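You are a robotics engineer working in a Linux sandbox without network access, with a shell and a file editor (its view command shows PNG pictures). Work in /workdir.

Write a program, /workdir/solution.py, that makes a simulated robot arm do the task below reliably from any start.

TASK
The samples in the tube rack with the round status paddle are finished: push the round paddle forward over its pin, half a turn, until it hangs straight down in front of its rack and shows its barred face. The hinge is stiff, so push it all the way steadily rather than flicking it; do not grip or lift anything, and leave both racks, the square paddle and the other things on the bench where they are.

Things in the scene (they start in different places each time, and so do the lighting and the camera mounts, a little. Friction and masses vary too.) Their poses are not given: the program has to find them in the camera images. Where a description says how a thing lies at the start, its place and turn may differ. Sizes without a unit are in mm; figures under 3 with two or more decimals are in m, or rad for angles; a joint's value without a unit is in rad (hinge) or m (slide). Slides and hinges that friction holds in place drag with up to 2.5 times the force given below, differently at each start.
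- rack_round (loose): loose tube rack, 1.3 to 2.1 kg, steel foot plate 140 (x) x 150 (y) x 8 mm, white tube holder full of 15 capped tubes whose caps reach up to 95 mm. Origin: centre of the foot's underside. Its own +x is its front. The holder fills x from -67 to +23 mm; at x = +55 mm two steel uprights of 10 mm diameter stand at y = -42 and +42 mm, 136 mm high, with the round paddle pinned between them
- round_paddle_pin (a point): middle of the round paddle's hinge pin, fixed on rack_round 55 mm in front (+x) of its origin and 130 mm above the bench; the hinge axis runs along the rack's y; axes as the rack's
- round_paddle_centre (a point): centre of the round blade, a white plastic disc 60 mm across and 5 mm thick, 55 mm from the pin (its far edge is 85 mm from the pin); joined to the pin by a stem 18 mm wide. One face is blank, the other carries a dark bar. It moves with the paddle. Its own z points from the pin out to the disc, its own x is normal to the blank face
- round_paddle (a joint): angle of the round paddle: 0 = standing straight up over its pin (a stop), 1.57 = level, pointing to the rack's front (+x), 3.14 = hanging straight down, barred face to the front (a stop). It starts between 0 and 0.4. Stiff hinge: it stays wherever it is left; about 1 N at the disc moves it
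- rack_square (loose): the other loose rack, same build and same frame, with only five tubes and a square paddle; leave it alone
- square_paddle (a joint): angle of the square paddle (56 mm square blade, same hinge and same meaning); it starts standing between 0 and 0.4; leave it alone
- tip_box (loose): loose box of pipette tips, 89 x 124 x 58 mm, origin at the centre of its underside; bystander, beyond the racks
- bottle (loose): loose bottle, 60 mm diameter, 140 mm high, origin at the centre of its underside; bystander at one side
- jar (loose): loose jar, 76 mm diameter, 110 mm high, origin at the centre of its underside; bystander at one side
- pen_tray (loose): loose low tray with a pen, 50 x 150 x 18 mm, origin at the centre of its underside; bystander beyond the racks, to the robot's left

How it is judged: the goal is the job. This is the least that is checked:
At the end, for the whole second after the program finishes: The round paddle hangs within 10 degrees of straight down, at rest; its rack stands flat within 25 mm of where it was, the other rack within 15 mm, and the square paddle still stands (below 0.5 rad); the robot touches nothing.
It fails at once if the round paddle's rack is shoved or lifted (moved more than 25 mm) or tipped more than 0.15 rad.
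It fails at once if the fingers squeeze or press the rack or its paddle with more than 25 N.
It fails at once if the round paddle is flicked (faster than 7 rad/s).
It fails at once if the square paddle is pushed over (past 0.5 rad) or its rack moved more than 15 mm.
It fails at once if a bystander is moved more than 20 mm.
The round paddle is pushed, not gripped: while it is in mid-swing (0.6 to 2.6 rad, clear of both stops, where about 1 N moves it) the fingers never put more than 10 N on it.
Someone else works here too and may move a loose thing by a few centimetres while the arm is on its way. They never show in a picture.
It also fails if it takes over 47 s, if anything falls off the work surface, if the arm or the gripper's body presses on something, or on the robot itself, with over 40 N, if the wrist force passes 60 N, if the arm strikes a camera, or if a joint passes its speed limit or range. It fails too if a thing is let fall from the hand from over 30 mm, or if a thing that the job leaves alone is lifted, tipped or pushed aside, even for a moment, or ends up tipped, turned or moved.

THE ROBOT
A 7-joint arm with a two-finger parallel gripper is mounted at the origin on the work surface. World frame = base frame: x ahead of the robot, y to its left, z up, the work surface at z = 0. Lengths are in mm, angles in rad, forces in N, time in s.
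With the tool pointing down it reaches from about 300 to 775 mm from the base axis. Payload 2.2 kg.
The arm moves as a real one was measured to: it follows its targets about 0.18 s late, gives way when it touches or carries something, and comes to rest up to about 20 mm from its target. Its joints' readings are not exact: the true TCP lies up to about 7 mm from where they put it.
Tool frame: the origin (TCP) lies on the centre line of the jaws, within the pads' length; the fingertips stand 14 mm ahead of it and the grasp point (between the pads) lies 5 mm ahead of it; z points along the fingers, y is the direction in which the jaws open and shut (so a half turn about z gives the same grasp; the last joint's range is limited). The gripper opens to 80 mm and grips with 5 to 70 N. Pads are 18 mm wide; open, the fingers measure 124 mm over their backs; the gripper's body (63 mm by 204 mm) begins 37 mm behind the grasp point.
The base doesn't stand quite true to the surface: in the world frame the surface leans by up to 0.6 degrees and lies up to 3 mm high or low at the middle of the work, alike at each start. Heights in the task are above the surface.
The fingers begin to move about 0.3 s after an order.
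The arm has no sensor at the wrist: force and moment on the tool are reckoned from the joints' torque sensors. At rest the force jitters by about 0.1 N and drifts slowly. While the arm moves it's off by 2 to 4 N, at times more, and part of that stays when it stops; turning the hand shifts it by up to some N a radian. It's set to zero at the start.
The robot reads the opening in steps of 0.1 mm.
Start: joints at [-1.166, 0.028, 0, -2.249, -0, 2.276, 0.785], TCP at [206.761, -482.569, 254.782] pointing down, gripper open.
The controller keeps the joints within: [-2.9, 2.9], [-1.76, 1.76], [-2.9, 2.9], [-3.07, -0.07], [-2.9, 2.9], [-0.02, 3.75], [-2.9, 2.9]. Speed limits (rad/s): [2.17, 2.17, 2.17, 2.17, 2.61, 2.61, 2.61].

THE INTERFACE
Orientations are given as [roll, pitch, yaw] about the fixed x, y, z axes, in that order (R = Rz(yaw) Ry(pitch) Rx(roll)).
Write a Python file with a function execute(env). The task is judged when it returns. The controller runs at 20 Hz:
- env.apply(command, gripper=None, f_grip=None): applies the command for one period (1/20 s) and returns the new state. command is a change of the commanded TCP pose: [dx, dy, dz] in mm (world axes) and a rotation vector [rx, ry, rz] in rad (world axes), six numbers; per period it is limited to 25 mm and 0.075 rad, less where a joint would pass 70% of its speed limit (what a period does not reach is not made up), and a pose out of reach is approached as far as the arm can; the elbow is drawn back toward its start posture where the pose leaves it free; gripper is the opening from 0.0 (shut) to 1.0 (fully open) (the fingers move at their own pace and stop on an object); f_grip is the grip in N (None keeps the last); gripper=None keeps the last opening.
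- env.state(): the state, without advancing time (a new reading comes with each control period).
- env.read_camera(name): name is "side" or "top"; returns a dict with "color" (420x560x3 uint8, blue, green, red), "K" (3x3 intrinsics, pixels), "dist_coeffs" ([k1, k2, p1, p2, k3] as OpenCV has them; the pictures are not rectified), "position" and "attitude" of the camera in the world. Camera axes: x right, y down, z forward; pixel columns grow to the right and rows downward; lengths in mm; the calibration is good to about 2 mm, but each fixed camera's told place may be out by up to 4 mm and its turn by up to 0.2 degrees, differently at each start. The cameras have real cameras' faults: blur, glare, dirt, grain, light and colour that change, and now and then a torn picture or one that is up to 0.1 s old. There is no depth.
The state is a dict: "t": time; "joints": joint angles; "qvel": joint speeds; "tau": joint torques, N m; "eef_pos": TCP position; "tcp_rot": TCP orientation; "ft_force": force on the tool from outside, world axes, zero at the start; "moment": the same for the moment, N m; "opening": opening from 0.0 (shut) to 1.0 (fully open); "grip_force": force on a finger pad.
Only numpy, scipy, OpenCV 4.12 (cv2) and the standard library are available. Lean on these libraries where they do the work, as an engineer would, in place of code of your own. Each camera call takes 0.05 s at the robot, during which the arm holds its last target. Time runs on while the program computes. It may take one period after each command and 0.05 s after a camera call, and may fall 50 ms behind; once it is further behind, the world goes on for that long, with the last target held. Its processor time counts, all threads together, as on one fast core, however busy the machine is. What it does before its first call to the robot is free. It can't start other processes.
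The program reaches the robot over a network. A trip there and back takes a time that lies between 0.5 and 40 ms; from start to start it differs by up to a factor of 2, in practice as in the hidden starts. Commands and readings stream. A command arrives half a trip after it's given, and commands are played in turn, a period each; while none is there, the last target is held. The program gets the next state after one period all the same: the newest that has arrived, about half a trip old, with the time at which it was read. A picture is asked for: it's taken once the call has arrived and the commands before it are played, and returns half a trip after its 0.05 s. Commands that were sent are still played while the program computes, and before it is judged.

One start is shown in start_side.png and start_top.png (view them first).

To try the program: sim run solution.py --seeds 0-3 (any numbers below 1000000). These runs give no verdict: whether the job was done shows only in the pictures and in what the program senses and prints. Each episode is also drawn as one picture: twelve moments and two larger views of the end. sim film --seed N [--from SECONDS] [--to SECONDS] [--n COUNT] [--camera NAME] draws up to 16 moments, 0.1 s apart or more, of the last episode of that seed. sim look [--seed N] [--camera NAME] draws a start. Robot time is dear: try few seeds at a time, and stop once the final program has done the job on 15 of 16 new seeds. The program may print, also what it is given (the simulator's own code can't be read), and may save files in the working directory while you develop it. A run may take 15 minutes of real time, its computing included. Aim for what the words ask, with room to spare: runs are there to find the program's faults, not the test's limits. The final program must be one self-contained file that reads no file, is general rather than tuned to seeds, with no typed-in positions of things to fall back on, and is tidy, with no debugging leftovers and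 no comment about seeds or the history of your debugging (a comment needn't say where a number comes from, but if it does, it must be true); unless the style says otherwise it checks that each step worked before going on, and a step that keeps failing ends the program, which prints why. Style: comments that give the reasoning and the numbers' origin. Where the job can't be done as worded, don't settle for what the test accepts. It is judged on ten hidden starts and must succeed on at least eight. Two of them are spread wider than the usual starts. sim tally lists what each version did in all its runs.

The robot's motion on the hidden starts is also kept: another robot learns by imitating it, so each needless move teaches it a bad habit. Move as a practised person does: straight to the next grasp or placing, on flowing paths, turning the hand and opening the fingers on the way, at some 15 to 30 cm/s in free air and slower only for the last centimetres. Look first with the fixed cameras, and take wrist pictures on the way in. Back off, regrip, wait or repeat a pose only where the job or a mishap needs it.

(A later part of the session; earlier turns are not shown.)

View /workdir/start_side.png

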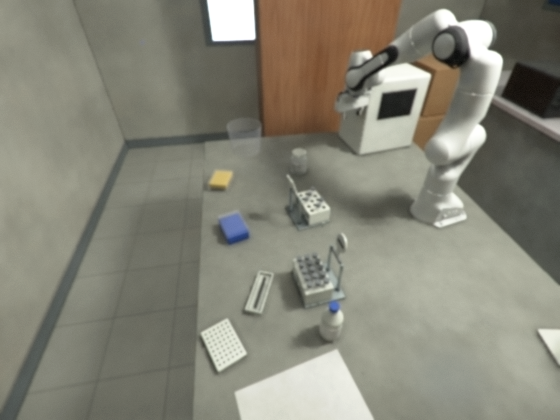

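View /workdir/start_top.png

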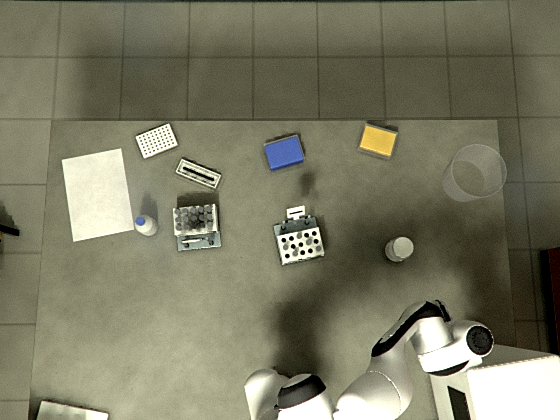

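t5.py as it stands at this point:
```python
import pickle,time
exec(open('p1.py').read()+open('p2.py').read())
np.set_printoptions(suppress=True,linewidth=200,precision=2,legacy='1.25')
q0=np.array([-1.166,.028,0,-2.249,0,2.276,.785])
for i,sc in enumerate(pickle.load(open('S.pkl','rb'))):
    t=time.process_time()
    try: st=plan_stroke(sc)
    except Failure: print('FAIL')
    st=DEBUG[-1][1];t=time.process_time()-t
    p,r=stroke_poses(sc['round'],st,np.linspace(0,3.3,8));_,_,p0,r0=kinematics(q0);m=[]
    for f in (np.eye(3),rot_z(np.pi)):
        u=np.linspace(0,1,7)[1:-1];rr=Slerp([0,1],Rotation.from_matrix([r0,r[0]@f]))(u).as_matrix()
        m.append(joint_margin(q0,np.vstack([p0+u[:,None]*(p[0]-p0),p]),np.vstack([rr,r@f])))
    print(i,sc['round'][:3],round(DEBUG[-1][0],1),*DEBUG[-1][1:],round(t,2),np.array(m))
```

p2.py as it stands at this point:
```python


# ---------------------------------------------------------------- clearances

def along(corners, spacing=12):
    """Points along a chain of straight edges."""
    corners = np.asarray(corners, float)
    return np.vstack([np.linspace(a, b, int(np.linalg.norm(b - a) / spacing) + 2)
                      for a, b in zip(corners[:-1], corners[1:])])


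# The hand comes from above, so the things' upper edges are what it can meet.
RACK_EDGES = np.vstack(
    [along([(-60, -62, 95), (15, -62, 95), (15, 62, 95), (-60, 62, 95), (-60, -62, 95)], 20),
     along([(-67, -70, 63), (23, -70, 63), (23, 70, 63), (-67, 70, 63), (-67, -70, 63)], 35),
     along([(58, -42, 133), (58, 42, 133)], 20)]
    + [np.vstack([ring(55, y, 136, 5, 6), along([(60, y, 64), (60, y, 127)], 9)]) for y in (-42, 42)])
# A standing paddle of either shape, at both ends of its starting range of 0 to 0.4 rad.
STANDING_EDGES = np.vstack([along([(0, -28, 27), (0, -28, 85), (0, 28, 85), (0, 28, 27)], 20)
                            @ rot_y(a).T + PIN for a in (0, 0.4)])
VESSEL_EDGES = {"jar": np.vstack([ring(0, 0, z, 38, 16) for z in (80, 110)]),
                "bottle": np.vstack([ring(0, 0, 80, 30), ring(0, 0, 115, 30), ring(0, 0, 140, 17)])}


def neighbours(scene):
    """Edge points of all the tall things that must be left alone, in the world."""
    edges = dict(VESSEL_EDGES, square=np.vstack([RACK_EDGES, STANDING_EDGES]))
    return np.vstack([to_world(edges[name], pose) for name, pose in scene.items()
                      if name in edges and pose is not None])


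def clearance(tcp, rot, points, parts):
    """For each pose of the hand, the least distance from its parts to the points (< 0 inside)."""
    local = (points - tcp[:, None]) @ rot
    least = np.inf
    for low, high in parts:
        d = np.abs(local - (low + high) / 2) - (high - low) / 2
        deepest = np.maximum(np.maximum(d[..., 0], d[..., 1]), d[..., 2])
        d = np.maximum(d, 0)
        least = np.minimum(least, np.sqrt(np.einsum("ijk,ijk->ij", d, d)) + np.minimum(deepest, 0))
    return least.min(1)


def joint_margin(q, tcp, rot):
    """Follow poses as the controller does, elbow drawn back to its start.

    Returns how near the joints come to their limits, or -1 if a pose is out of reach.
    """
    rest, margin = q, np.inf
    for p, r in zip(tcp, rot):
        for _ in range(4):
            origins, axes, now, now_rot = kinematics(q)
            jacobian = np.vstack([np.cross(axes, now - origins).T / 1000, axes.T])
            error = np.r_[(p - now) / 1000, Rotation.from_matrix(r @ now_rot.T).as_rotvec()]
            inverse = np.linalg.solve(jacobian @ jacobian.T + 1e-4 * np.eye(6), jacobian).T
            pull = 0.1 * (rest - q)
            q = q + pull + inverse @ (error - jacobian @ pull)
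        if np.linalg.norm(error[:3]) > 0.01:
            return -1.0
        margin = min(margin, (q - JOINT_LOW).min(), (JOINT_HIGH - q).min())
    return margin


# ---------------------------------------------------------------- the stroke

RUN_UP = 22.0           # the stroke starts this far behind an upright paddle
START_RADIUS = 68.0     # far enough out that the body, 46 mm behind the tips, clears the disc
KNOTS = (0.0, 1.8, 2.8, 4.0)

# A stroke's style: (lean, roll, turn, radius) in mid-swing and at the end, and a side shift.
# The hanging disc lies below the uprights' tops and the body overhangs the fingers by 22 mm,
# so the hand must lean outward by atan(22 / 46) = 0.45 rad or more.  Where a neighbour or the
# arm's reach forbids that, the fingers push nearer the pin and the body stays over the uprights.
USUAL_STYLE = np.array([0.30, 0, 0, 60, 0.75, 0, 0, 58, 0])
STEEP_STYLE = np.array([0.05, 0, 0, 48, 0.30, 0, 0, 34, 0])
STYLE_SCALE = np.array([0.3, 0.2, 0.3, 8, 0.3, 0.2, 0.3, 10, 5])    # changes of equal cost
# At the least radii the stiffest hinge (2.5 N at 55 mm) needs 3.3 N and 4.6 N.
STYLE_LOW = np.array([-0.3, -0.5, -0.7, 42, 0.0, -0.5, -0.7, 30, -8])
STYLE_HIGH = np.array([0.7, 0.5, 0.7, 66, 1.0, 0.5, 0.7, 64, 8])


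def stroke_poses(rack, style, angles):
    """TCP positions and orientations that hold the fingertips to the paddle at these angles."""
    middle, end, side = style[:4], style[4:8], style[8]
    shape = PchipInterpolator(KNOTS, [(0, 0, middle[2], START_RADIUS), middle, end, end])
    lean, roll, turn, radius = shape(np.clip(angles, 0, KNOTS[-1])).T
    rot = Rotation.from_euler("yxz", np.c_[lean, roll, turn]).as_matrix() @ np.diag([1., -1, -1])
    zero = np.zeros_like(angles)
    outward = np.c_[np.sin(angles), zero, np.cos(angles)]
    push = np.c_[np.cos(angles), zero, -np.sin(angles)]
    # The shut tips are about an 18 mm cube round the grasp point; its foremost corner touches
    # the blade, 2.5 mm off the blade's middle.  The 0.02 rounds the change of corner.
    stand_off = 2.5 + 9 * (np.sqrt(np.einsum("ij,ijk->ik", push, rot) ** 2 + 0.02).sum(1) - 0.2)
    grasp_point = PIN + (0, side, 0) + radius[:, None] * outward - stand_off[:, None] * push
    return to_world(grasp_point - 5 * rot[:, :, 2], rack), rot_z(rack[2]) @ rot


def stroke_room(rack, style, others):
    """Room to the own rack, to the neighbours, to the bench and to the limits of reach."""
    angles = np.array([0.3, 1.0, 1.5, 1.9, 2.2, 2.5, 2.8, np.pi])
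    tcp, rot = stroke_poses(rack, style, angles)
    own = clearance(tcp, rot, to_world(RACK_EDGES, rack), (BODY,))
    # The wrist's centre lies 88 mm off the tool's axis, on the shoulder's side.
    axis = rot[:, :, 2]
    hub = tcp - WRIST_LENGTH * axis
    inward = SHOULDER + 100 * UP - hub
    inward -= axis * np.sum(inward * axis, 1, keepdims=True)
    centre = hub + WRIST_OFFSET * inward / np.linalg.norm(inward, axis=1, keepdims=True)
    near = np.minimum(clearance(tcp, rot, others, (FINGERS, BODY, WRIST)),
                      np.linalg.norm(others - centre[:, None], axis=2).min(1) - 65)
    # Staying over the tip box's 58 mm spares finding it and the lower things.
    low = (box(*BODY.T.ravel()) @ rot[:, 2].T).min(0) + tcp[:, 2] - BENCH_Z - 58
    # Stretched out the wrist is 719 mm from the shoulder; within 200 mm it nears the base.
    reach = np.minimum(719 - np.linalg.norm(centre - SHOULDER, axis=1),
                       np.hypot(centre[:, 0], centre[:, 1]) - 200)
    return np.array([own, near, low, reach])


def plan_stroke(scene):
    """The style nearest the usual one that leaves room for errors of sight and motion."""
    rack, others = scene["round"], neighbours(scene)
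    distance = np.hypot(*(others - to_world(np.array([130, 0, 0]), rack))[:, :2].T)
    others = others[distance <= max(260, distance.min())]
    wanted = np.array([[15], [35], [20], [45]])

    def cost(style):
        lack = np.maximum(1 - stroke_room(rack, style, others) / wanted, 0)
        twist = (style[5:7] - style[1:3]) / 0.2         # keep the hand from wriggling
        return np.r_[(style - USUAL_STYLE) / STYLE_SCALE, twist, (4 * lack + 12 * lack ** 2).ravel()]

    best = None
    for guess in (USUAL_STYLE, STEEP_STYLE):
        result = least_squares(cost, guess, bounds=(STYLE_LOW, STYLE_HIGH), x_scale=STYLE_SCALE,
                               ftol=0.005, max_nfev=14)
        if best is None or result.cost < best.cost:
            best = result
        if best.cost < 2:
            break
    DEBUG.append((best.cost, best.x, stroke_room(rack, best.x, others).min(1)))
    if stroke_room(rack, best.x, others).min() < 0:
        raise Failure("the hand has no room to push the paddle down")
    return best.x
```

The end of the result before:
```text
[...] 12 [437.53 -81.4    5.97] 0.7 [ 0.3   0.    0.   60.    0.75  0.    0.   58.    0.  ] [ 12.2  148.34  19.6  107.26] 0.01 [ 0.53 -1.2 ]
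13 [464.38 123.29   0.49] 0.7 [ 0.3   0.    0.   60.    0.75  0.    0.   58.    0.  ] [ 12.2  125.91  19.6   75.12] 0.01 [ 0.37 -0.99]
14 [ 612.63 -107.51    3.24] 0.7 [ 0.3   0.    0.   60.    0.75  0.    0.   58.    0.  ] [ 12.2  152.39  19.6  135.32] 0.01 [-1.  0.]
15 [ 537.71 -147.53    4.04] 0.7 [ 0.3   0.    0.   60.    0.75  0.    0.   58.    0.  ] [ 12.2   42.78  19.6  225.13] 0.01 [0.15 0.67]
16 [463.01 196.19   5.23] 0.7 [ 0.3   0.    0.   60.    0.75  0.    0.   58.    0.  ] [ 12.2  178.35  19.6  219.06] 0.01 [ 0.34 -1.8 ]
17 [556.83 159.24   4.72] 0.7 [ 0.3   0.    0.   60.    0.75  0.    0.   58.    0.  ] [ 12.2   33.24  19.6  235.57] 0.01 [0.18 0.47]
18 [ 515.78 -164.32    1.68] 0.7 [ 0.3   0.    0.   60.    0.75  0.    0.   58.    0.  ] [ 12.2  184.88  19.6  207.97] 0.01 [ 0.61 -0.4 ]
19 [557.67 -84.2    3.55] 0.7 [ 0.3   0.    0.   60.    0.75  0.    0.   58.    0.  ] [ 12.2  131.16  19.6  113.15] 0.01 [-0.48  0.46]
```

```bash
cd /workdir; python3 - <<'E'
s=open('p2.py').read()
a=s.index("    best = None\n");b=s.index("    if stroke_room(rack, best.x")
s=s[:a]+'''    def slope(style):
        """Wide central differences, because the nearest corner changes abruptly."""
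        return np.array([(cost(style + d) - cost(style - d)) / (2 * d.sum())
                         for d in np.diag(0.1 * STYLE_SCALE)]).T

    best = None
    for guess in (USUAL_STYLE, STEEP_STYLE):
        result = least_squares(cost, guess, slope, (STYLE_LOW, STYLE_HIGH), x_scale=STYLE_SCALE,
                               ftol=0.005, max_nfev=16)
        if best is None or result.cost < best.cost:
            best = result
        if best.cost < 3:
            break
    DEBUG.append((best.cost, best.x, stroke_room(rack, best.x, others).min(1)))
'''+s[b:]
s=s.replace("        if np.linalg.norm(error[:3]) > 0.01:","        QS.append(q)\n        if np.linalg.norm(error[:3]) > 0.01:")+"QS=[]\n"
open('p2.py','w').write(s)
E
echo "    if i in (14,11,17,19): print(np.array(QS[-13:] if i!=11 else QS[:13]))
    QS.clear()" >> t5.py; export OMP_NUM_THREADS=1 OPENBLAS_NUM_THREADS=1; python3 t5.py
```

```text
0 [ 497.53 -106.5     1.4 ] 3.5 [ 0.18 -0.07 -0.14 58.87  0.69 -0.17 -0.13 36.05  0.22] [ 13.7   31.34  27.31 221.38] 0.31 [ 0.55 -0.65]
1 [496.93 254.54   2.32] 11.5 [-0.02 -0.24 -0.43 55.1   0.44 -0.38 -0.55 32.81  5.56] [ 13.33  30.19  20.39 198.03] 0.22 [ 0.25 -0.94]
2 [521.03 216.11   5.69] 0.0 [ 0.3  -0.   -0.   60.    0.79 -0.   -0.   55.93 -0.  ] [ 14.65 144.3   19.55  67.89] 0.03 [ 0.42 -2.16]
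3 [447.79 163.9    0.11] 0.0 [ 0.3  -0.    0.   60.    0.79 -0.    0.   55.93  0.  ] [14.65 77.7  19.55 70.66] 0.04 [ 0.34 -1.08]
4 [ 552.26 -255.45    0.88] 0.0 [ 0.3  -0.    0.   60.    0.79 -0.    0.   55.93  0.  ] [ 14.65 183.34  19.55  88.29] 0.03 [ 0.77 -0.25]
5 [ 460.08 -248.17    1.16] 0.0 [ 0.3  -0.    0.   60.    0.79 -0.    0.   55.93  0.  ] [ 14.65  77.56  19.55 233.28] 0.04 [ 0.67 -0.43]
6 [466.6  251.28   6.02] 0.0 [ 0.3   0.   -0.   60.    0.79  0.   -0.   55.93 -0.  ] [14.65 98.55 19.55 64.22] 0.04 [ 0.33 -1.25]
7 [ 551.25 -113.93    1.3 ] 51.0 [-0.04 -0.   -0.03 48.81  0.3  -0.01 -0.05 30.45  0.04] [  4.66  21.52  66.31 216.44] 0.23 [ 0.63 -0.1 ]
8 [428.8  115.38   5.62] 11.6 [-0.06 -0.13 -0.33 48.3   0.38 -0.31 -0.51 30.88  2.75] [ 12.24  29.97  31.42 195.86] 0.21 [ 0.36 -1.67]
9 [ 580.88 -213.38    3.77] 0.0 [ 0.3  -0.    0.   60.    0.79 -0.    0.   55.93 -0.  ] [ 14.65  64.93  19.55 215.28] 0.04 [-0.03  0.76]
10 [ 541.43 -266.07    3.52] 0.0 [ 0.3  -0.    0.   60.    0.79 -0.    0.   55.93  0.  ] [ 14.65  58.4   19.55 196.85] 0.04 [-0.17  0.61]
11 [345.14 268.98   5.56] 0.0 [ 0.3   0.   -0.   60.    0.79  0.   -0.   55.93 -0.  ] [ 14.65  43.58  19.55 165.71] 0.04 [ 0.16 -1.63]
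[[-1.08 -0.22  0.08 -2.56  0.03  2.34  0.86]
 [-0.93 -0.46  0.2  -2.79  0.12  2.34  0.97]
 [-0.7  -0.62  0.36 -2.91  0.28  2.31  1.13]
 [-0.48 -0.62  0.55 -2.9   0.42  2.31  1.35]
 [-0.38 -0.46  0.77 -2.77  0.46  2.37  1.58]
 [-0.46 -0.19  1.05 -2.54  0.25  2.43  1.89]
 [-0.49 -0.11  1.   -2.51  0.19  2.43  1.87]
 [-0.49  0.01  0.92 -2.47  0.12  2.44  1.85]
 [-0.45  0.15  0.82 -2.42  0.11  2.43  1.8 ]
 [-0.4   0.28  0.74 -2.38  0.15  2.41  1.72]
 [-0.42  0.45  0.7  -2.27  0.3   2.25  1.56]
 [-0.41  0.55  0.67 -2.22  0.37  2.16  1.49]
 [-0.37  0.55  0.67 -2.27  0.41  2.21  1.48]]
12 [437.53 -81.4    5.97] 0.0 [ 0.3   0.   -0.   60.    0.79  0.   -0.   55.93 -0.  ] [ 14.65 148.34  19.55  98.72] 0.04 [ 0.53 -1.2 ]
13 [464.38 123.29   0.49] 0.0 [ 0.3  -0.    0.   60.    0.79 -0.    0.   55.93 -0.  ] [ 14.65 124.52  19.55  66.67] 0.03 [ 0.37 -0.99]
14 [ 612.63 -107.51    3.24] 0.0 [ 0.3  -0.    0.   60.    0.79 -0.    0.   55.93 -0.  ] [ 14.65 152.39  19.55 133.72] 0.03 [-1.   -0.05]
[[-1.09 -0.03  0.08 -2.35  0.    2.31  0.73]
 [-1.   -0.05  0.17 -2.4   0.01  2.34  0.69]
 [-0.91 -0.03  0.25 -2.39  0.01  2.36  0.66]
 [-0.82  0.03  0.34 -2.34 -0.02  2.37  0.63]
 [-0.74  0.14  0.42 -2.24 -0.08  2.36  0.62]
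 [-0.65  0.28  0.47 -2.08 -0.17  2.33  0.61]
 [-0.69  0.2   0.48 -2.21 -0.12  2.41  0.56]
 [-0.72  0.14  0.49 -2.36 -0.06  2.57  0.49]
 [-0.76  0.15  0.5  -2.48  0.01  2.8   0.41]
 [-0.83  0.24  0.56 -2.56  0.02  3.07  0.36]
 [-0.99  0.49  0.67 -2.61 -0.06  3.54  0.28]
 [-0.91  0.66  0.55 -2.55 -0.23  3.8   0.33]
 [-0.81  0.69  0.47 -2.46 -0.24  3.78  0.39]]
15 [ 537.71 -147.53    4.04] 0.0 [ 0.3   0.   -0.   60.    0.79  0.   -0.   55.93 -0.  ] [ 14.65  40.24  19.55 225.15] 0.04 [0.15 0.67]
16 [463.01 196.19   5.23] 0.0 [ 0.3  -0.    0.   60.    0.79 -0.    0.   55.93  0.  ] [ 14.65 180.23  19.55 214.88] 0.03 [ 0.34 -1.8 ]
17 [556.83 159.24   4.72] 0.2 [ 0.3  -0.01  0.   60.    0.78 -0.02  0.01 54.42  0.18] [ 13.72  32.9   19.45 230.56] 0.06 [0.19 0.47]
[[-1.06 -0.13  0.1  -2.46  0.02  2.33  0.52]
 [-0.9  -0.22  0.19 -2.58  0.06  2.36  0.28]
 [-0.72 -0.22  0.28 -2.6   0.09  2.38  0.07]
 [-0.57 -0.14  0.39 -2.53  0.08  2.4  -0.12]
 [-0.49  0.03  0.52 -2.37 -0.02  2.4  -0.29]
 [-0.43  0.28  0.66 -2.12 -0.24  2.33 -0.43]
 [-0.53  0.28  0.7  -2.15 -0.21  2.35 -0.5 ]
 [-0.64  0.31  0.74 -2.17 -0.16  2.4  -0.6 ]
 [-0.74  0.4   0.79 -2.19 -0.12  2.47 -0.7 ]
 [-0.84  0.53  0.85 -2.19 -0.11  2.52 -0.76]
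 [-1.02  0.78  0.98 -2.16 -0.05  2.52 -0.91]
 [-1.08  0.97  1.04 -2.13 -0.08  2.52 -0.94]
 [-1.05  1.02  1.04 -2.13 -0.15  2.56 -0.87]]
18 [ 515.78 -164.32    1.68] 0.0 [ 0.3  -0.    0.   60.    0.79 -0.    0.   55.93  0.  ] [ 14.65 178.37  19.55 208.  ] 0.03 [ 0.61 -0.43]
19 [557.67 -84.2    3.55] 0.0 [ 0.3  -0.    0.   60.    0.79 -0.    0.   55.93  0.  ] [ 14.65 131.16  19.55 111.84] 0.04 [-0.48  0.46]
[[-1.09 -0.05  0.07 -2.37  0.01  2.32  0.67]
 [-1.   -0.09  0.15 -2.44  0.02  2.35  0.56]
 [-0.91 -0.1   0.23 -2.47  0.03  2.37  0.46]
 [-0.82 -0.06  0.31 -2.45  0.03  2.39  0.38]
 [-0.74  0.02  0.4  -2.39 -0.01  2.4   0.3 ]
 [-0.67  0.13  0.48 -2.28 -0.09  2.39  0.25]
 [-0.72  0.06  0.49 -2.38 -0.02  2.45  0.16]
 [-0.74  0.02  0.47 -2.5   0.1   2.59  0.02]
 [-0.76  0.04  0.48 -2.59  0.3   2.77 -0.18]
 [-0.87  0.14  0.62 -2.61  0.68  2.94 -0.54]
 [-0.99  0.3   0.74 -2.48  1.74  2.94 -1.63]
 [-0.78  0.33  0.47 -2.44  2.03  2.71 -1.95]
 [-0.57  0.38  0.3  -2.37  2.07  2.7  -1.93]]
```

```bash
cd /workdir; cat > t6.py <<'E'
import pickle,glob
exec(open('p1.py').read())
np.set_printoptions(suppress=True,linewidth=200,precision=2)
L=pickle.load(open(sorted(glob.glob('touch_*'))[0],'rb'))
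Q=np.array([s['joints'] for c,s in L]);rest=Q[0]
print(Q[::20])
for name,W in (('all',np.ones(7)),('q3',np.eye(7)[2])):
 for sc in (1000,):
  for k in (0,.005,.01,.02,.05,.1,.2,.5):
    q=Q[0];E=[]
    for qm in Q:
        _,_,p,r=kinematics(qm)
        for it in range(2):
            o,a,now,nr=kinematics(q);J=np.vstack([np.cross(a,now-o).T/sc,a.T]);e=np.r_[(p-now)/sc,Rotation.from_matrix(r@nr.T).as_rotvec()]
            pull=k*W*(rest-q)*(it==0);q=q+pull+np.linalg.pinv(J)@(e-J@pull)
        E.append(q-qm)
    print(name,k,np.abs(E).max(0))
E
python3 t6.py
```

```text
[[-1.17  0.03  0.   -2.25 -0.    2.28  0.79]
 [-1.06  0.03  0.08 -2.25  0.    2.28  0.78]
 [-0.79  0.24  0.22 -1.95 -0.06  2.2   0.67]
 [-0.56  0.57  0.22 -1.44 -0.12  2.    0.5 ]
 [-0.48  0.8   0.13 -1.44 -0.12  2.22  0.48]
 [-0.44  0.92  0.08 -1.44 -0.1   2.34  0.47]
 [-0.42  0.96  0.05 -1.42 -0.07  2.37  0.46]
 [-0.41  0.95  0.04 -1.42 -0.05  2.37  0.45]
 [-0.41  0.63  0.03 -1.39 -0.03  2.02  0.44]
 [-0.37  0.39  0.03 -1.7  -0.02  2.08  0.44]
 [-0.24 -0.23  0.1  -2.5   0.02  2.24  0.6 ]
 [-0.13 -0.5   0.13 -2.79  0.07  2.28  0.71]
 [-0.12  0.16  0.09 -2.87 -0.09  3.02  0.83]
 [-0.07  0.23  0.04 -2.85 -0.09  3.07  0.84]
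 [-0.04  0.33  0.01 -2.82 -0.09  3.14  0.84]
 [-0.07 -0.16  0.08 -2.83  0.02  2.65  0.79]
 [-0.03 -0.52  0.09 -2.77  0.05  2.26  0.8 ]
 [ 0.23 -0.23  0.31 -2.49  0.1   2.26  1.24]
 [ 0.32  0.12  0.24 -2.53 -0.05  2.64  1.37]
 [ 0.42  0.37  0.12 -2.5  -0.13  2.86  1.44]
 [ 0.47  0.44  0.07 -2.49 -0.13  2.91  1.44]]
all 0 [2.26 1.05 2.44 0.08 1.1  0.2  0.79]
all 0.005 [0.83 0.13 0.82 0.05 0.65 0.11 0.47]
all 0.01 [0.73 0.1  0.72 0.04 0.56 0.08 0.41]
all 0.02 [0.67 0.09 0.66 0.03 0.49 0.07 0.36]
all 0.05 [0.65 0.08 0.64 0.03 0.43 0.06 0.32]
all 0.1 [0.64 0.08 0.64 0.02 0.39 0.05 0.29]
all 0.2 [0.64 0.08 0.64 0.02 0.37 0.04 0.27]
all 0.5 [0.62 0.08 0.63 0.02 0.36 0.04 0.26]
q3 0 [2.26 1.05 2.44 0.08 1.1  0.2  0.79]
q3 0.005 [0.64 0.09 0.63 0.04 0.58 0.09 0.42]
q3 0.01 [0.4  0.05 0.4  0.02 0.39 0.04 0.29]
q3 0.02 [0.17 0.02 0.16 0.01 0.18 0.01 0.13]
q3 0.05 [0.06 0.   0.06 0.   0.04 0.   0.03]
q3 0.1 [0.17 0.01 0.17 0.   0.12 0.   0.09]
q3 0.2 [0.24 0.01 0.24 0.   0.16 0.   0.12]
q3 0.5 [0.3  0.01 0.3  0.   0.17 0.   0.13]
```

```bash
cd /workdir; python3 - <<'E'
s=open('p2.py').read()
a=s.index("def joint_margin");b=s.index("# ---------------------------------------------------------------- the stroke")
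s=s[:a]+s[b:].replace("QS=[]\n","")
s=s.replace('''def plan_stroke(scene):''','''def choose_style(scene, most_lean):''')
a=s.index("    best = None\n");b=s.index("    DEBUG.append((best.cost")
s=s[:a]+'''    best, high = None, STYLE_HIGH.copy()
    high[4] = most_lean
    for guess, good_enough in ((USUAL_STYLE, 3), (STEEP_STYLE, 15),
                               (STEEP_STYLE + SKEW, 15), (STEEP_STYLE - SKEW, 15)):
        result = least_squares(cost, np.minimum(guess, high - 0.01), slope, (STYLE_LOW, high),
                               x_scale=STYLE_SCALE, ftol=0.01, max_nfev=12)
        if best is None or result.cost < best.cost:
            best = result
        if best.cost < good_enough:
            break
'''+s[b:]
s=s.replace("STYLE_SCALE = ","SKEW = np.array([0, 0.2, 0.3, 0, 0.1, 0.3, 0.4, 0, 0])\nSTYLE_SCALE = ")
open('p2.py','w').write(s)
E
cat > p3.py <<'E'


# ---------------------------------------------------------------- paths

PERIOD = 0.05
FREE_SPEED, PUSH_SPEED, CREEP_SPEED = 290.0, 85.0, 18.0     # mm/s
ACCELERATION, TURN_RATE = 500.0, 1.0                        # mm/s^2, rad/s
CRUISE_Z = 275.0        # the fingertips then pass 40 mm over a standing paddle
# Sight and joints together may misplace the stop by about 12 mm either way.
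CREEP_BEFORE, CREEP_BEYOND = 14.0, 18.0


class Path:
    """Poses one period apart, with the paddle angle each aims at (-1 on the way in)."""

    def __init__(self, tcp, rot, speed, angle):
        step = np.linalg.norm(np.diff(tcp, axis=0), axis=1) + 1e-6
        rotations = Rotation.from_matrix(rot)
        turn = (rotations[1:] * rotations[:-1].inv()).magnitude()
        heading = np.diff(tcp, axis=0) / step[:, None]
        bend = np.linalg.norm(np.diff(heading, axis=0), axis=1) / step[1:]
        speed = np.minimum(speed, np.r_[TURN_RATE * step / (turn + 1e-9), 0])
        speed[1:-1] = np.minimum(speed[1:-1], np.sqrt(ACCELERATION / (bend + 1e-9)))
        speed[0] = 0
        for i in range(len(step)):
            speed[i + 1] = min(speed[i + 1], np.sqrt(speed[i] ** 2 + 2 * ACCELERATION * step[i]))
        for i in reversed(range(len(step))):
            speed[i] = min(speed[i], np.sqrt(speed[i + 1] ** 2 + 2 * ACCELERATION * step[i]))
        self.dense_time = np.r_[0, np.cumsum(2 * step / (speed[1:] + speed[:-1]))]
        self.time = np.minimum(np.arange(0, self.dense_time[-1] + PERIOD, PERIOD), self.dense_time[-1])
        self.tcp = PchipInterpolator(self.dense_time, tcp)(self.time)
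        self.rot = Slerp(self.dense_time, rotations)(self.time).as_matrix()
        self.angle = np.interp(self.time, self.dense_time, angle)


def curve(corners, n=80):
    """A smooth curve from the first to the last corner that cuts the others."""
    knots = np.r_[0, 0, 0, np.linspace(0, 1, len(corners) - 2), 1, 1, 1]
    return BSpline(knots, np.array(corners), 3)(np.linspace(0, 1, n))


def turning(tcp, start, end):
    """Orientations that turn the hand along a curve, finishing a little before its end."""
    run = np.r_[0, np.cumsum(np.linalg.norm(np.diff(tcp, axis=0), axis=1))]
    u = np.clip(run / (0.92 * run[-1]), 0, 1)
    return Slerp([0, 1], Rotation.from_matrix([start, end]))((u + ease(u)) / 2).as_matrix()


def way_in(scene, start, start_rot, goal, goal_rot, push):
    """The flattest glide to the start of the stroke that passes 25 mm clear of everything."""
    rack = scene["round"]
    paddle = to_world(np.vstack([RACK_EDGES, STANDING_EDGES]), rack)
    others = neighbours(scene)
    behind = goal - 35 * push
    flat = np.r_[(behind - start)[:2], 0]
    ways = []
    for steep in (0.0, 0.35, 0.7, 1.0):
        height = max(CRUISE_Z + 25 * steep, start[2])
        climb = np.r_[(start + 0.2 * flat * (start[2] > 240))[:2], height]
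        glide = np.r_[(behind - 0.4 * (1 - steep) * flat)[:2], height]
        tcp = curve([start, climb, glide, behind + (20 + 70 * steep) * UP, behind + 4 * UP, goal])
        rot = turning(tcp, start_rot, goal_rot)
        room = min(clearance(tcp[::2], rot[::2], others, (FINGERS, BODY)).min(),
                   clearance(tcp[:-16:2], rot[:-16:2], paddle, (FINGERS, BODY)).min())
        ways.append((room, tcp, rot))
        if room >= 25:
            break
    DEBUG.append(("way", steep, room))
    return max(ways, key=lambda way: way[0])[1:]


def predict_joints(q, path):
    """The joints along a path as the controller will choose them; None if out of reach.

    Logged motions matched a least-squares inverse that draws joint 3 back to zero by 4.5 %
    a period.
    """
    track = [q]
    for p, r in zip(path.tcp[1:], path.rot[1:]):
        origins, axes, now, now_rot = kinematics(q)
        jacobian = np.vstack([np.cross(axes, now - origins).T / 1000, axes.T])
        error = np.r_[(p - now) / 1000, cv2.Rodrigues(r @ now_rot.T)[0].ravel()]
        if np.linalg.norm(error[:3]) > 0.03:
            return None
        inverse = np.linalg.solve(jacobian @ jacobian.T + 1e-5 * np.eye(6), jacobian).T
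        pull = -0.045 * q[2] * np.eye(7)[2]
        q = q + pull + inverse @ (error - jacobian @ pull)
        track.append(q)
    return np.array(track)


def plan(scene, start, start_rot, joints):
    """One path from where the hand is to just beyond the paddle's lower stop.

    The hand may be either way round.  If neither way suits the joints, which happens when
    the rack faces the robot and the wrist bends back, the hand leans less.
    """
    rack = scene["round"]
    for most_lean in (1.0, 0.62, 0.48, 0.3):
        style = choose_style(scene, most_lean)
        end_radius = style[7]
        angles = np.linspace(-RUN_UP / START_RADIUS, np.pi + CREEP_BEYOND / end_radius, 130)
        tcp, rot = stroke_poses(rack, style, angles)
        # Slow down gently (100 mm/s^2), so that the arm has settled into the creep by the stop.
        to_go = np.maximum((np.pi - angles) * end_radius - CREEP_BEFORE, 0)
        speed = np.minimum(PUSH_SPEED, np.sqrt(CREEP_SPEED ** 2 + 2 * 100 * to_go))
        hands = sorted((rot, rot @ rot_z(np.pi)), key=lambda r: -np.trace(
            r[0].T @ rot_z(np.arctan2(tcp[0, 1], tcp[0, 0]) - np.arctan2(start[1], start[0])) @ start_rot))
        for rot in hands:
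            in_tcp, in_rot = way_in(scene, start, start_rot, tcp[0], rot[0], rot_z(rack[2])[:, 0])
            n = len(in_tcp) - 1
            path = Path(np.vstack([in_tcp[:n], tcp]), np.vstack([in_rot[:n], rot]),
                        np.r_[np.full(n, FREE_SPEED), speed], np.r_[np.full(n, -1), angles])
            track = predict_joints(joints, path)
            if track is None:
                DEBUG.append(("joints", None))
                continue
            margin = min((track - JOINT_LOW).min(), (JOINT_HIGH - track).min())
            rate = (np.abs(np.diff(track, axis=0)) / PERIOD / JOINT_SPEEDS).max()
            DEBUG.append(("joints", margin, rate, track))
            if margin > 0.06 and rate < 0.68:       # the controller clips at 70 % of the limit
                return path, style
    raise Failure("the arm cannot follow the stroke within its joints' limits")
E
sed -i 's/^JOINT_HIGH = .*/&\nJOINT_SPEEDS = np.array([2.17, 2.17, 2.17, 2.17, 2.61, 2.61, 2.61])/' p1.py
cat > t5.py <<'E'
import pickle,time,sys
exec(open('p1.py').read()+open('p2.py').read()+open('p3.py').read())
np.set_printoptions(suppress=True,linewidth=220,precision=2,legacy='1.25')
q0=np.array([-1.166,.028,0,-2.249,0,2.276,.785]);_,_,p0,r0=kinematics(q0)
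S=pickle.load(open('S.pkl','rb'))
for x,y in ((620,0),(500,-100),(600,280),(450,250)):
    for d in (-.6,-.3,-.15,0,.1,.2,.4): S.append(dict(round=np.array([x,y,np.arctan2(y,x)+np.pi+d,0]),square=np.array([800,600,0,0])))
for i,sc in enumerate(S):
    t=time.process_time();DEBUG.clear()
    try: path,st=plan(sc,p0,r0,q0)
    except Failure as e: print('FAIL',e)
    t=time.process_time()-t
    d=[x for x in DEBUG if not isinstance(x[0],str)][-1]
    print(i,sc['round'][:3],round(d[0],1),d[1],d[2][:2],round(t,2),np.array([x for x in DEBUG if x[0]=='way'][-1][1:]),[np.round(x[1:3],2).tolist() if x[1] is not None else None for x in DEBUG if x[0]=='joints'],round(path.time[-1],1),round(path.time[path.angle>-1][0],1))
E
export OMP_NUM_THREADS=1 OPENBLAS_NUM_THREADS=1; python3 t5.py
```

```text
0 [ 497.53 -106.5     1.4 ] 3.6 [ 0.19 -0.05 -0.13 58.72  0.7  -0.13 -0.14 34.56  0.02] [13.55 31.61] 0.22 [ 0.  47.5] [[0.63, 0.37]] 7.6 3.1
1 [496.93 254.54   2.32] 12.9 [-0.01 -0.2  -0.49 55.26  0.3  -0.31 -0.63 30.06 -0.26] [11.42 31.37] 0.84 [ 0.   37.38] [[0.37, 0.78], [-0.85, 0.75], [-0.11, 1.6], [-3.34, 1.67], [0.37, 0.73], [-0.86, 0.71], [0.37, 0.46]] 8.5 4.0
2 [521.03 216.11   5.69] 0.0 [ 0.3  -0.   -0.   60.    0.79 -0.   -0.   55.93 -0.  ] [ 14.65 144.3 ] 0.06 [ 0.   42.29] [[0.38, 0.37]] 8.1 3.4
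3 [447.79 163.9    0.11] 0.0 [ 0.3  -0.    0.   60.    0.79 -0.    0.   55.93  0.  ] [14.65 77.7 ] 0.07 [ 0.   48.91] [[0.31, 0.47]] 7.7 3.1
4 [ 552.26 -255.45    0.88] 0.0 [ 0.3  -0.    0.   60.    0.79 -0.    0.   55.93  0.  ] [ 14.65 183.34] 0.06 [ 0.   49.79] [[0.81, 0.29]] 7.3 2.7
5 [ 460.08 -248.17    1.16] 0.0 [ 0.3  -0.    0.   60.    0.79 -0.    0.   55.93  0.  ] [14.65 77.56] 0.08 [ 0.   48.06] [[-0.42, 0.54], [0.74, 0.33]] 7.5 2.8
6 [466.6  251.28   6.02] 0.0 [ 0.3   0.   -0.   60.    0.79  0.   -0.   55.93 -0.  ] [14.65 98.55] 0.06 [ 0.   45.17] [[0.3, 0.42]] 8.1 3.4
7 [ 551.25 -113.93    1.3 ] 54.9 [-0.04 -0.   -0.04 48.81  0.3  -0.02 -0.04 30.56  0.04] [ 4.31 21.71] 0.39 [ 0.   50.22] [[0.7, 0.32]] 7.4 3.1
8 [428.8  115.38   5.62] 11.7 [-0.06 -0.13 -0.33 48.16  0.39 -0.31 -0.51 30.91  2.75] [12.33 29.71] 0.2 [ 0.   31.14] [[0.3, 0.33]] 7.4 3.0
9 [ 580.88 -213.38    3.77] 0.0 [ 0.3  -0.    0.   60.    0.79 -0.    0.   55.93 -0.  ] [14.65 64.93] 0.06 [ 0.7  48.97] [[0.8, 0.62]] 7.5 2.8
10 [ 541.43 -266.07    3.52] 4.2 [ 0.3  -0.    0.   60.    0.62  0.   -0.   30.34 -0.  ] [13.07 65.26] 0.25 [ 0.35 27.05] [[0.7, 0.8], [-0.24, 0.8], [0.7, 0.39]] 7.2 2.5
11 [345.14 268.98   5.56] 0.0 [ 0.3   0.   -0.   60.    0.79  0.   -0.   55.93 -0.  ] [14.65 43.58] 0.06 [ 0.35 31.46] [[0.15, 0.37]] 8.1 3.5
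12 [437.53 -81.4    5.97] 0.0 [ 0.3   0.   -0.   60.    0.79  0.   -0.   55.93 -0.  ] [ 14.65 148.34] 0.06 [ 0.   45.63] [[0.44, 0.46]] 7.0 2.4
13 [464.38 123.29   0.49] 0.0 [ 0.3  -0.    0.   60.    0.79 -0.    0.   55.93 -0.  ] [ 14.65 124.52] 0.06 [ 0.   52.05] [[0.36, 0.48]] 7.5 2.9
14 [ 612.63 -107.51    3.24] 9.4 [ 0.3   0.   -0.   60.    0.48  0.   -0.   30.    0.  ] [  9.37 152.3 ] 0.39 [ 0.35 26.31] [[-0.06, 1.93], [-0.82, 2.05], [0.24, 0.78], [-0.82, 0.8], [0.47, 0.31]] 7.5 2.8
15 [ 537.71 -147.53    4.04] 0.0 [ 0.3   0.   -0.   60.    0.79  0.   -0.   55.93 -0.  ] [14.65 40.24] 0.06 [ 0.7  48.53] [[0.73, 0.5]] 7.7 3.1
16 [463.01 196.19   5.23] 0.0 [ 0.3  -0.    0.   60.    0.79 -0.    0.   55.93  0.  ] [ 14.65 180.23] 0.06 [ 0.35 26.01] [[0.34, 0.34]] 8.0 3.4
17 [556.83 159.24   4.72] 0.2 [ 0.3  -0.01  0.   60.    0.78 -0.02  0.01 54.42  0.18] [13.72 32.9 ] 0.09 [ 0.7  45.58] [[0.49, 0.39]] 8.6 3.9
18 [ 515.78 -164.32    1.68] 0.0 [ 0.3  -0.    0.   60.    0.79 -0.    0.   55.93  0.  ] [ 14.65 178.37] 0.09 [ 0.   48.25] [[-0.41, 0.5], [0.68, 0.5]] 8.1 3.4
19 [557.67 -84.2    3.55] 4.2 [ 0.3  -0.    0.   60.    0.62 -0.    0.   30.32 -0.  ] [ 13.09 133.64] 0.25 [ 0.7  48.77] [[0.46, 1.31], [-0.54, 1.32], [0.46, 0.68]] 7.6 2.9
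20 [620.     0.     2.54] 9.4 [ 0.3   0.    0.   59.99  0.48 -0.    0.   30.03 -0.  ] [  9.36 410.18] 0.38 [ 0.   43.23] [[-0.44, 1.15], [-3.59, 1.15], [-0.03, 0.52], [-3.17, 0.6], [0.35, 0.31]] 7.7 3.0
21 [620.     0.     2.84] 9.4 [ 0.3   0.   -0.   60.    0.48  0.   -0.   30.    0.  ] [  9.37 444.82] 0.38 [ 0.  33.6] [[-0.72, 4.5], [-3.85, 4.47], [-0.29, 1.53], [-3.44, 1.56], [0.52, 0.4]] 7.7 3.0
22 [620.     0.     2.99] 9.4 [ 0.3   0.   -0.   60.    0.48  0.   -0.   30.    0.  ] [  9.37 456.11] 0.39 [ 0.35 33.89] [[-0.17, 2.68], [-2.03, 2.66], [0.17, 1.0], [-1.92, 1.02], [0.42, 0.41]] 7.8 3.1
23 [620.     0.     3.14] 4.2 [ 0.3   0.   -0.   60.    0.62  0.   -0.   30.32  0.  ] [ 13.09 471.5 ] 0.25 [ 0.35 28.41] [[-0.19, 0.7], [-1.18, 0.7], [0.17, 0.31]] 7.8 3.1
24 [620.     0.     3.24] 4.2 [ 0.3   0.   -0.   60.    0.62  0.   -0.   30.32  0.  ] [ 13.09 481.69] 0.25 [ 0.35 25.82] [[-0.17, 0.69], [-1.02, 0.69], [0.18, 0.31]] 7.8 3.1
25 [620.     0.     3.34] 4.2 [ 0.3  -0.    0.   60.    0.62 -0.    0.   30.31 -0.  ] [ 13.09 492.57] 0.25 [ 0.7  48.78] [[-0.11, 1.56], [-0.92, 1.51], [0.21, 0.65]] 7.9 3.2
26 [620.     0.     3.54] 9.5 [ 0.3  -0.   -0.   59.99  0.48  0.   -0.   30.03  0.  ] [  9.36 510.2 ] 0.38 [ 0.7  47.13] [None, None, [0.27, 0.77], [-0.72, 0.75], [0.57, 0.32]] 7.9 3.2
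27 [ 500.   -100.      2.34] 14.6 [ 0.09  0.17  0.32 50.    0.3   0.26  0.55 30.73  0.24] [  9.59 530.39] 0.84 [ 0.   34.28] [[-0.6, 1.19], [-3.74, 1.2], [-0.29, 0.73], [-3.43, 0.74], [0.0, 0.55], [-3.14, 0.59], [0.43, 0.57]] 6.8 2.4
FAIL the arm cannot follow the stroke within its joints' limits
28 [ 500.   -100.      2.64] 14.6 [ 0.09  0.17  0.32 50.    0.3   0.26  0.55 30.73  0.24] [  9.59 560.76] 0.84 [ 0.   32.64] [[-0.64, 2.13], [-3.78, 2.12], [-0.42, 1.52], [-3.56, 1.54], [-0.02, 1.22], [-3.16, 1.25], [0.34, 0.78], [-2.12, 0.78]] 6.8 2.4
FAIL the arm cannot follow the stroke within its joints' limits
29 [ 500.   -100.      2.79] 14.6 [ 0.09  0.17  0.32 50.    0.3   0.26  0.55 30.73  0.24] [  9.59 579.88] 0.64 [ 0.   31.94] [[-0.54, 1.92], [-3.68, 1.9], [-0.53, 2.65], [-3.66, 2.75], [-0.05, 2.66], [-3.17, 3.01], [0.3, 0.9], [-2.08, 0.91]] 6.8 2.4
FAIL the arm cannot follow the stroke within its joints' limits
30 [ 500.   -100.      2.94] 14.6 [ 0.09  0.17  0.32 50.    0.3   0.26  0.55 30.73  0.24] [  9.59 600.71] 0.66 [ 0.   25.83] [[0.01, 2.75], [-1.16, 3.33], [0.0, 3.67], [-1.21, 4.24], [0.14, 2.43], [-1.18, 3.05], [0.28, 1.05], [-2.05, 1.06]] 6.8 2.4
FAIL the arm cannot follow the stroke within its joints' limits
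31 [ 500.   -100.      3.04] 14.6 [ 0.09  0.17  0.32 50.    0.3   0.26  0.55 30.73  0.24] [  9.59 614.15] 0.69 [ 0.35 32.72] [[0.27, 1.92], [-0.88, 1.92], [0.17, 2.73], [-0.96, 2.81], [0.16, 2.32], [-0.96, 2.24], [0.27, 1.17], [-2.05, 1.15]] 6.8 2.4
FAIL the arm cannot follow the stroke within its joints' limits
32 [ 500.   -100.      3.14] 14.6 [ 0.09  0.17  0.32 50.    0.3   0.26  0.55 30.73  0.24] [  9.59 624.18] 0.62 [ 0.35 29.71] [[0.28, 1.9], [-0.77, 1.92], [0.19, 1.75], [-0.86, 1.7], [0.19, 1.36], [-0.86, 1.31], [0.26, 3.27], [-2.03, 2.48]] 6.8 2.4
FAIL the arm cannot follow the stroke within its joints' limits
33 [ 500.   -100.      3.34] 14.6 [ 0.09  0.17  0.32 50.    0.3   0.26  0.55 30.73  0.24] [  9.59 646.13] 0.66 [ 0.35 27.  ] [[0.25, 1.78], [-0.66, 1.77], [0.25, 1.03], [-0.67, 1.02], [0.24, 0.75], [-0.66, 0.73], [0.24, 2.92], [-0.38, 2.95]] 6.8 2.4
34 [600.   280.     2.98] 4.2 [ 0.3  -0.    0.   60.    0.62 -0.    0.   30.31 -0.  ] [ 13.1  243.52] 0.27 [ 0.   40.27] [[-0.36, 1.11], [-3.5, 1.09], [0.11, 0.43]] 8.5 3.8
35 [600.   280.     3.28] 9.4 [ 0.3  -0.   -0.   59.99  0.48  0.   -0.   30.03  0.  ] [  9.36 271.47] 0.41 [ 0.35 27.35] [None, None, [0.29, 0.81], [-2.71, 0.95], [0.48, 0.37]] 8.5 3.8
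36 [600.   280.     3.43] 4.2 [ 0.3  -0.    0.   60.    0.62 -0.    0.   30.32 -0.  ] [ 13.09 294.81] 0.26 [ 0.7 47.1] [[-0.07, 1.65], [-1.9, 1.96], [0.26, 0.62]] 8.7 4.0
37 [600.   280.     3.58] 4.2 [ 0.3   0.   -0.   60.    0.62  0.   -0.   30.41  0.  ] [ 13.03 311.54] 0.26 [ 0.7  45.42] [[-0.1, 0.68], [-1.26, 0.69], [0.24, 0.38]] 8.7 4.0
38 [600.   280.     3.68] 4.2 [ 0.3  -0.    0.   60.    0.62  0.   -0.   30.35 -0.  ] [ 13.08 322.39] 0.27 [ 0.7  44.38] [[-0.08, 0.66], [-1.08, 0.66], [0.25, 0.38]] 8.7 4.0
39 [600.   280.     3.78] 4.2 [ 0.3   0.   -0.   60.    0.62  0.   -0.   30.32  0.  ] [ 13.09 329.13] 0.35 [ 0.7  43.66] [[-0.03, 0.76], [-0.98, 0.64], [0.28, 0.38]] 8.7 4.0
40 [600.   280.     3.98] 4.2 [ 0.3   0.   -0.   60.    0.62  0.   -0.   30.32  0.  ] [ 13.09 335.88] 0.43 [ 0.7  42.58] [[0.15, 1.27], [-0.78, 1.14], [0.4, 0.5]] 8.7 4.0
41 [450.   250.     3.05] 14.6 [ 0.09  0.17  0.32 50.    0.3   0.26  0.55 30.73  0.24] [  9.59 411.41] 1.01 [ 0.   30.64] [[-0.58, 1.18], [-3.71, 1.17], [-0.28, 0.73], [-3.41, 0.76], [0.02, 0.56], [-3.12, 0.74], [0.31, 0.56]] 7.8 3.4
FAIL the arm cannot follow the stroke within its joints' limits
42 [450.   250.     3.35] 14.6 [ 0.09  0.17  0.32 50.    0.3   0.26  0.55 30.73  0.24] [  9.59 445.03] 1.22 [ 0.35 29.45] [[-0.68, 2.13], [-3.8, 2.31], [-0.4, 1.48], [-3.5, 2.11], [-0.0, 1.21], [-3.11, 1.77], [0.33, 0.76], [-2.11, 0.77]] 7.8 3.4
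FAIL the arm cannot follow the stroke within its joints' limits
43 [450.  250.    3.5] 14.6 [ 0.09  0.17  0.32 50.    0.3   0.26  0.55 30.73  0.24] [  9.59 448.33] 1.01 [ 0.7  47.24] [[-0.59, 2.13], [-3.71, 2.25], [-0.49, 3.02], None, [-0.03, 2.42], [-3.03, 4.62], [0.32, 0.89], [-2.05, 0.89]] 7.8 3.4
FAIL the arm cannot follow the stroke within its joints' limits
44 [450.   250.     3.65] 14.6 [ 0.09  0.17  0.32 50.    0.3   0.26  0.55 30.73  0.24] [  9.59 441.45] 1.15 [ 0.7  45.83] [[-0.05, 3.52], [-1.28, 6.59], [-0.03, 3.43], [-1.35, 7.07], [0.15, 3.61], [-1.13, 3.25], [0.29, 1.01], [-2.0, 1.02]] 7.8 3.4
FAIL the arm cannot follow the stroke within its joints' limits
45 [450.   250.     3.75] 14.6 [ 0.09  0.17  0.32 50.    0.3   0.26  0.55 30.73  0.24] [  9.59 435.92] 1.29 [ 0.7  44.56] [[0.22, 2.12], [-0.96, 2.18], [0.16, 2.43], [-1.02, 2.36], [0.18, 1.99], [-1.02, 1.61], [0.28, 1.1], [-1.97, 1.08]] 7.8 3.4
FAIL the arm cannot follow the stroke within its joints' limits
46 [450.   250.     3.85] 14.6 [ 0.09  0.17  0.32 50.    0.3   0.26  0.55 30.73  0.24] [  9.59 430.13] 0.65 [ 0.7  43.74] [[0.26, 2.24], [-0.78, 2.18], [0.2, 1.7], [-0.92, 1.62], [0.2, 1.23], [-0.92, 1.11], [0.28, 4.89], [-1.96, 1.35]] 7.8 3.4
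FAIL the arm cannot follow the stroke within its joints' limits
47 [450.   250.     4.05] 14.6 [ 0.09  0.17  0.32 50.    0.3   0.26  0.55 30.73  0.24] [  9.59 417.97] 0.92 [ 0.7  42.84] [[0.26, 1.71], [-0.72, 1.71], [0.26, 1.0], [-0.72, 0.98], [0.26, 0.72], [-0.72, 0.67], [0.26, 2.37], [-0.39, 2.06]] 7.8 3.4
```

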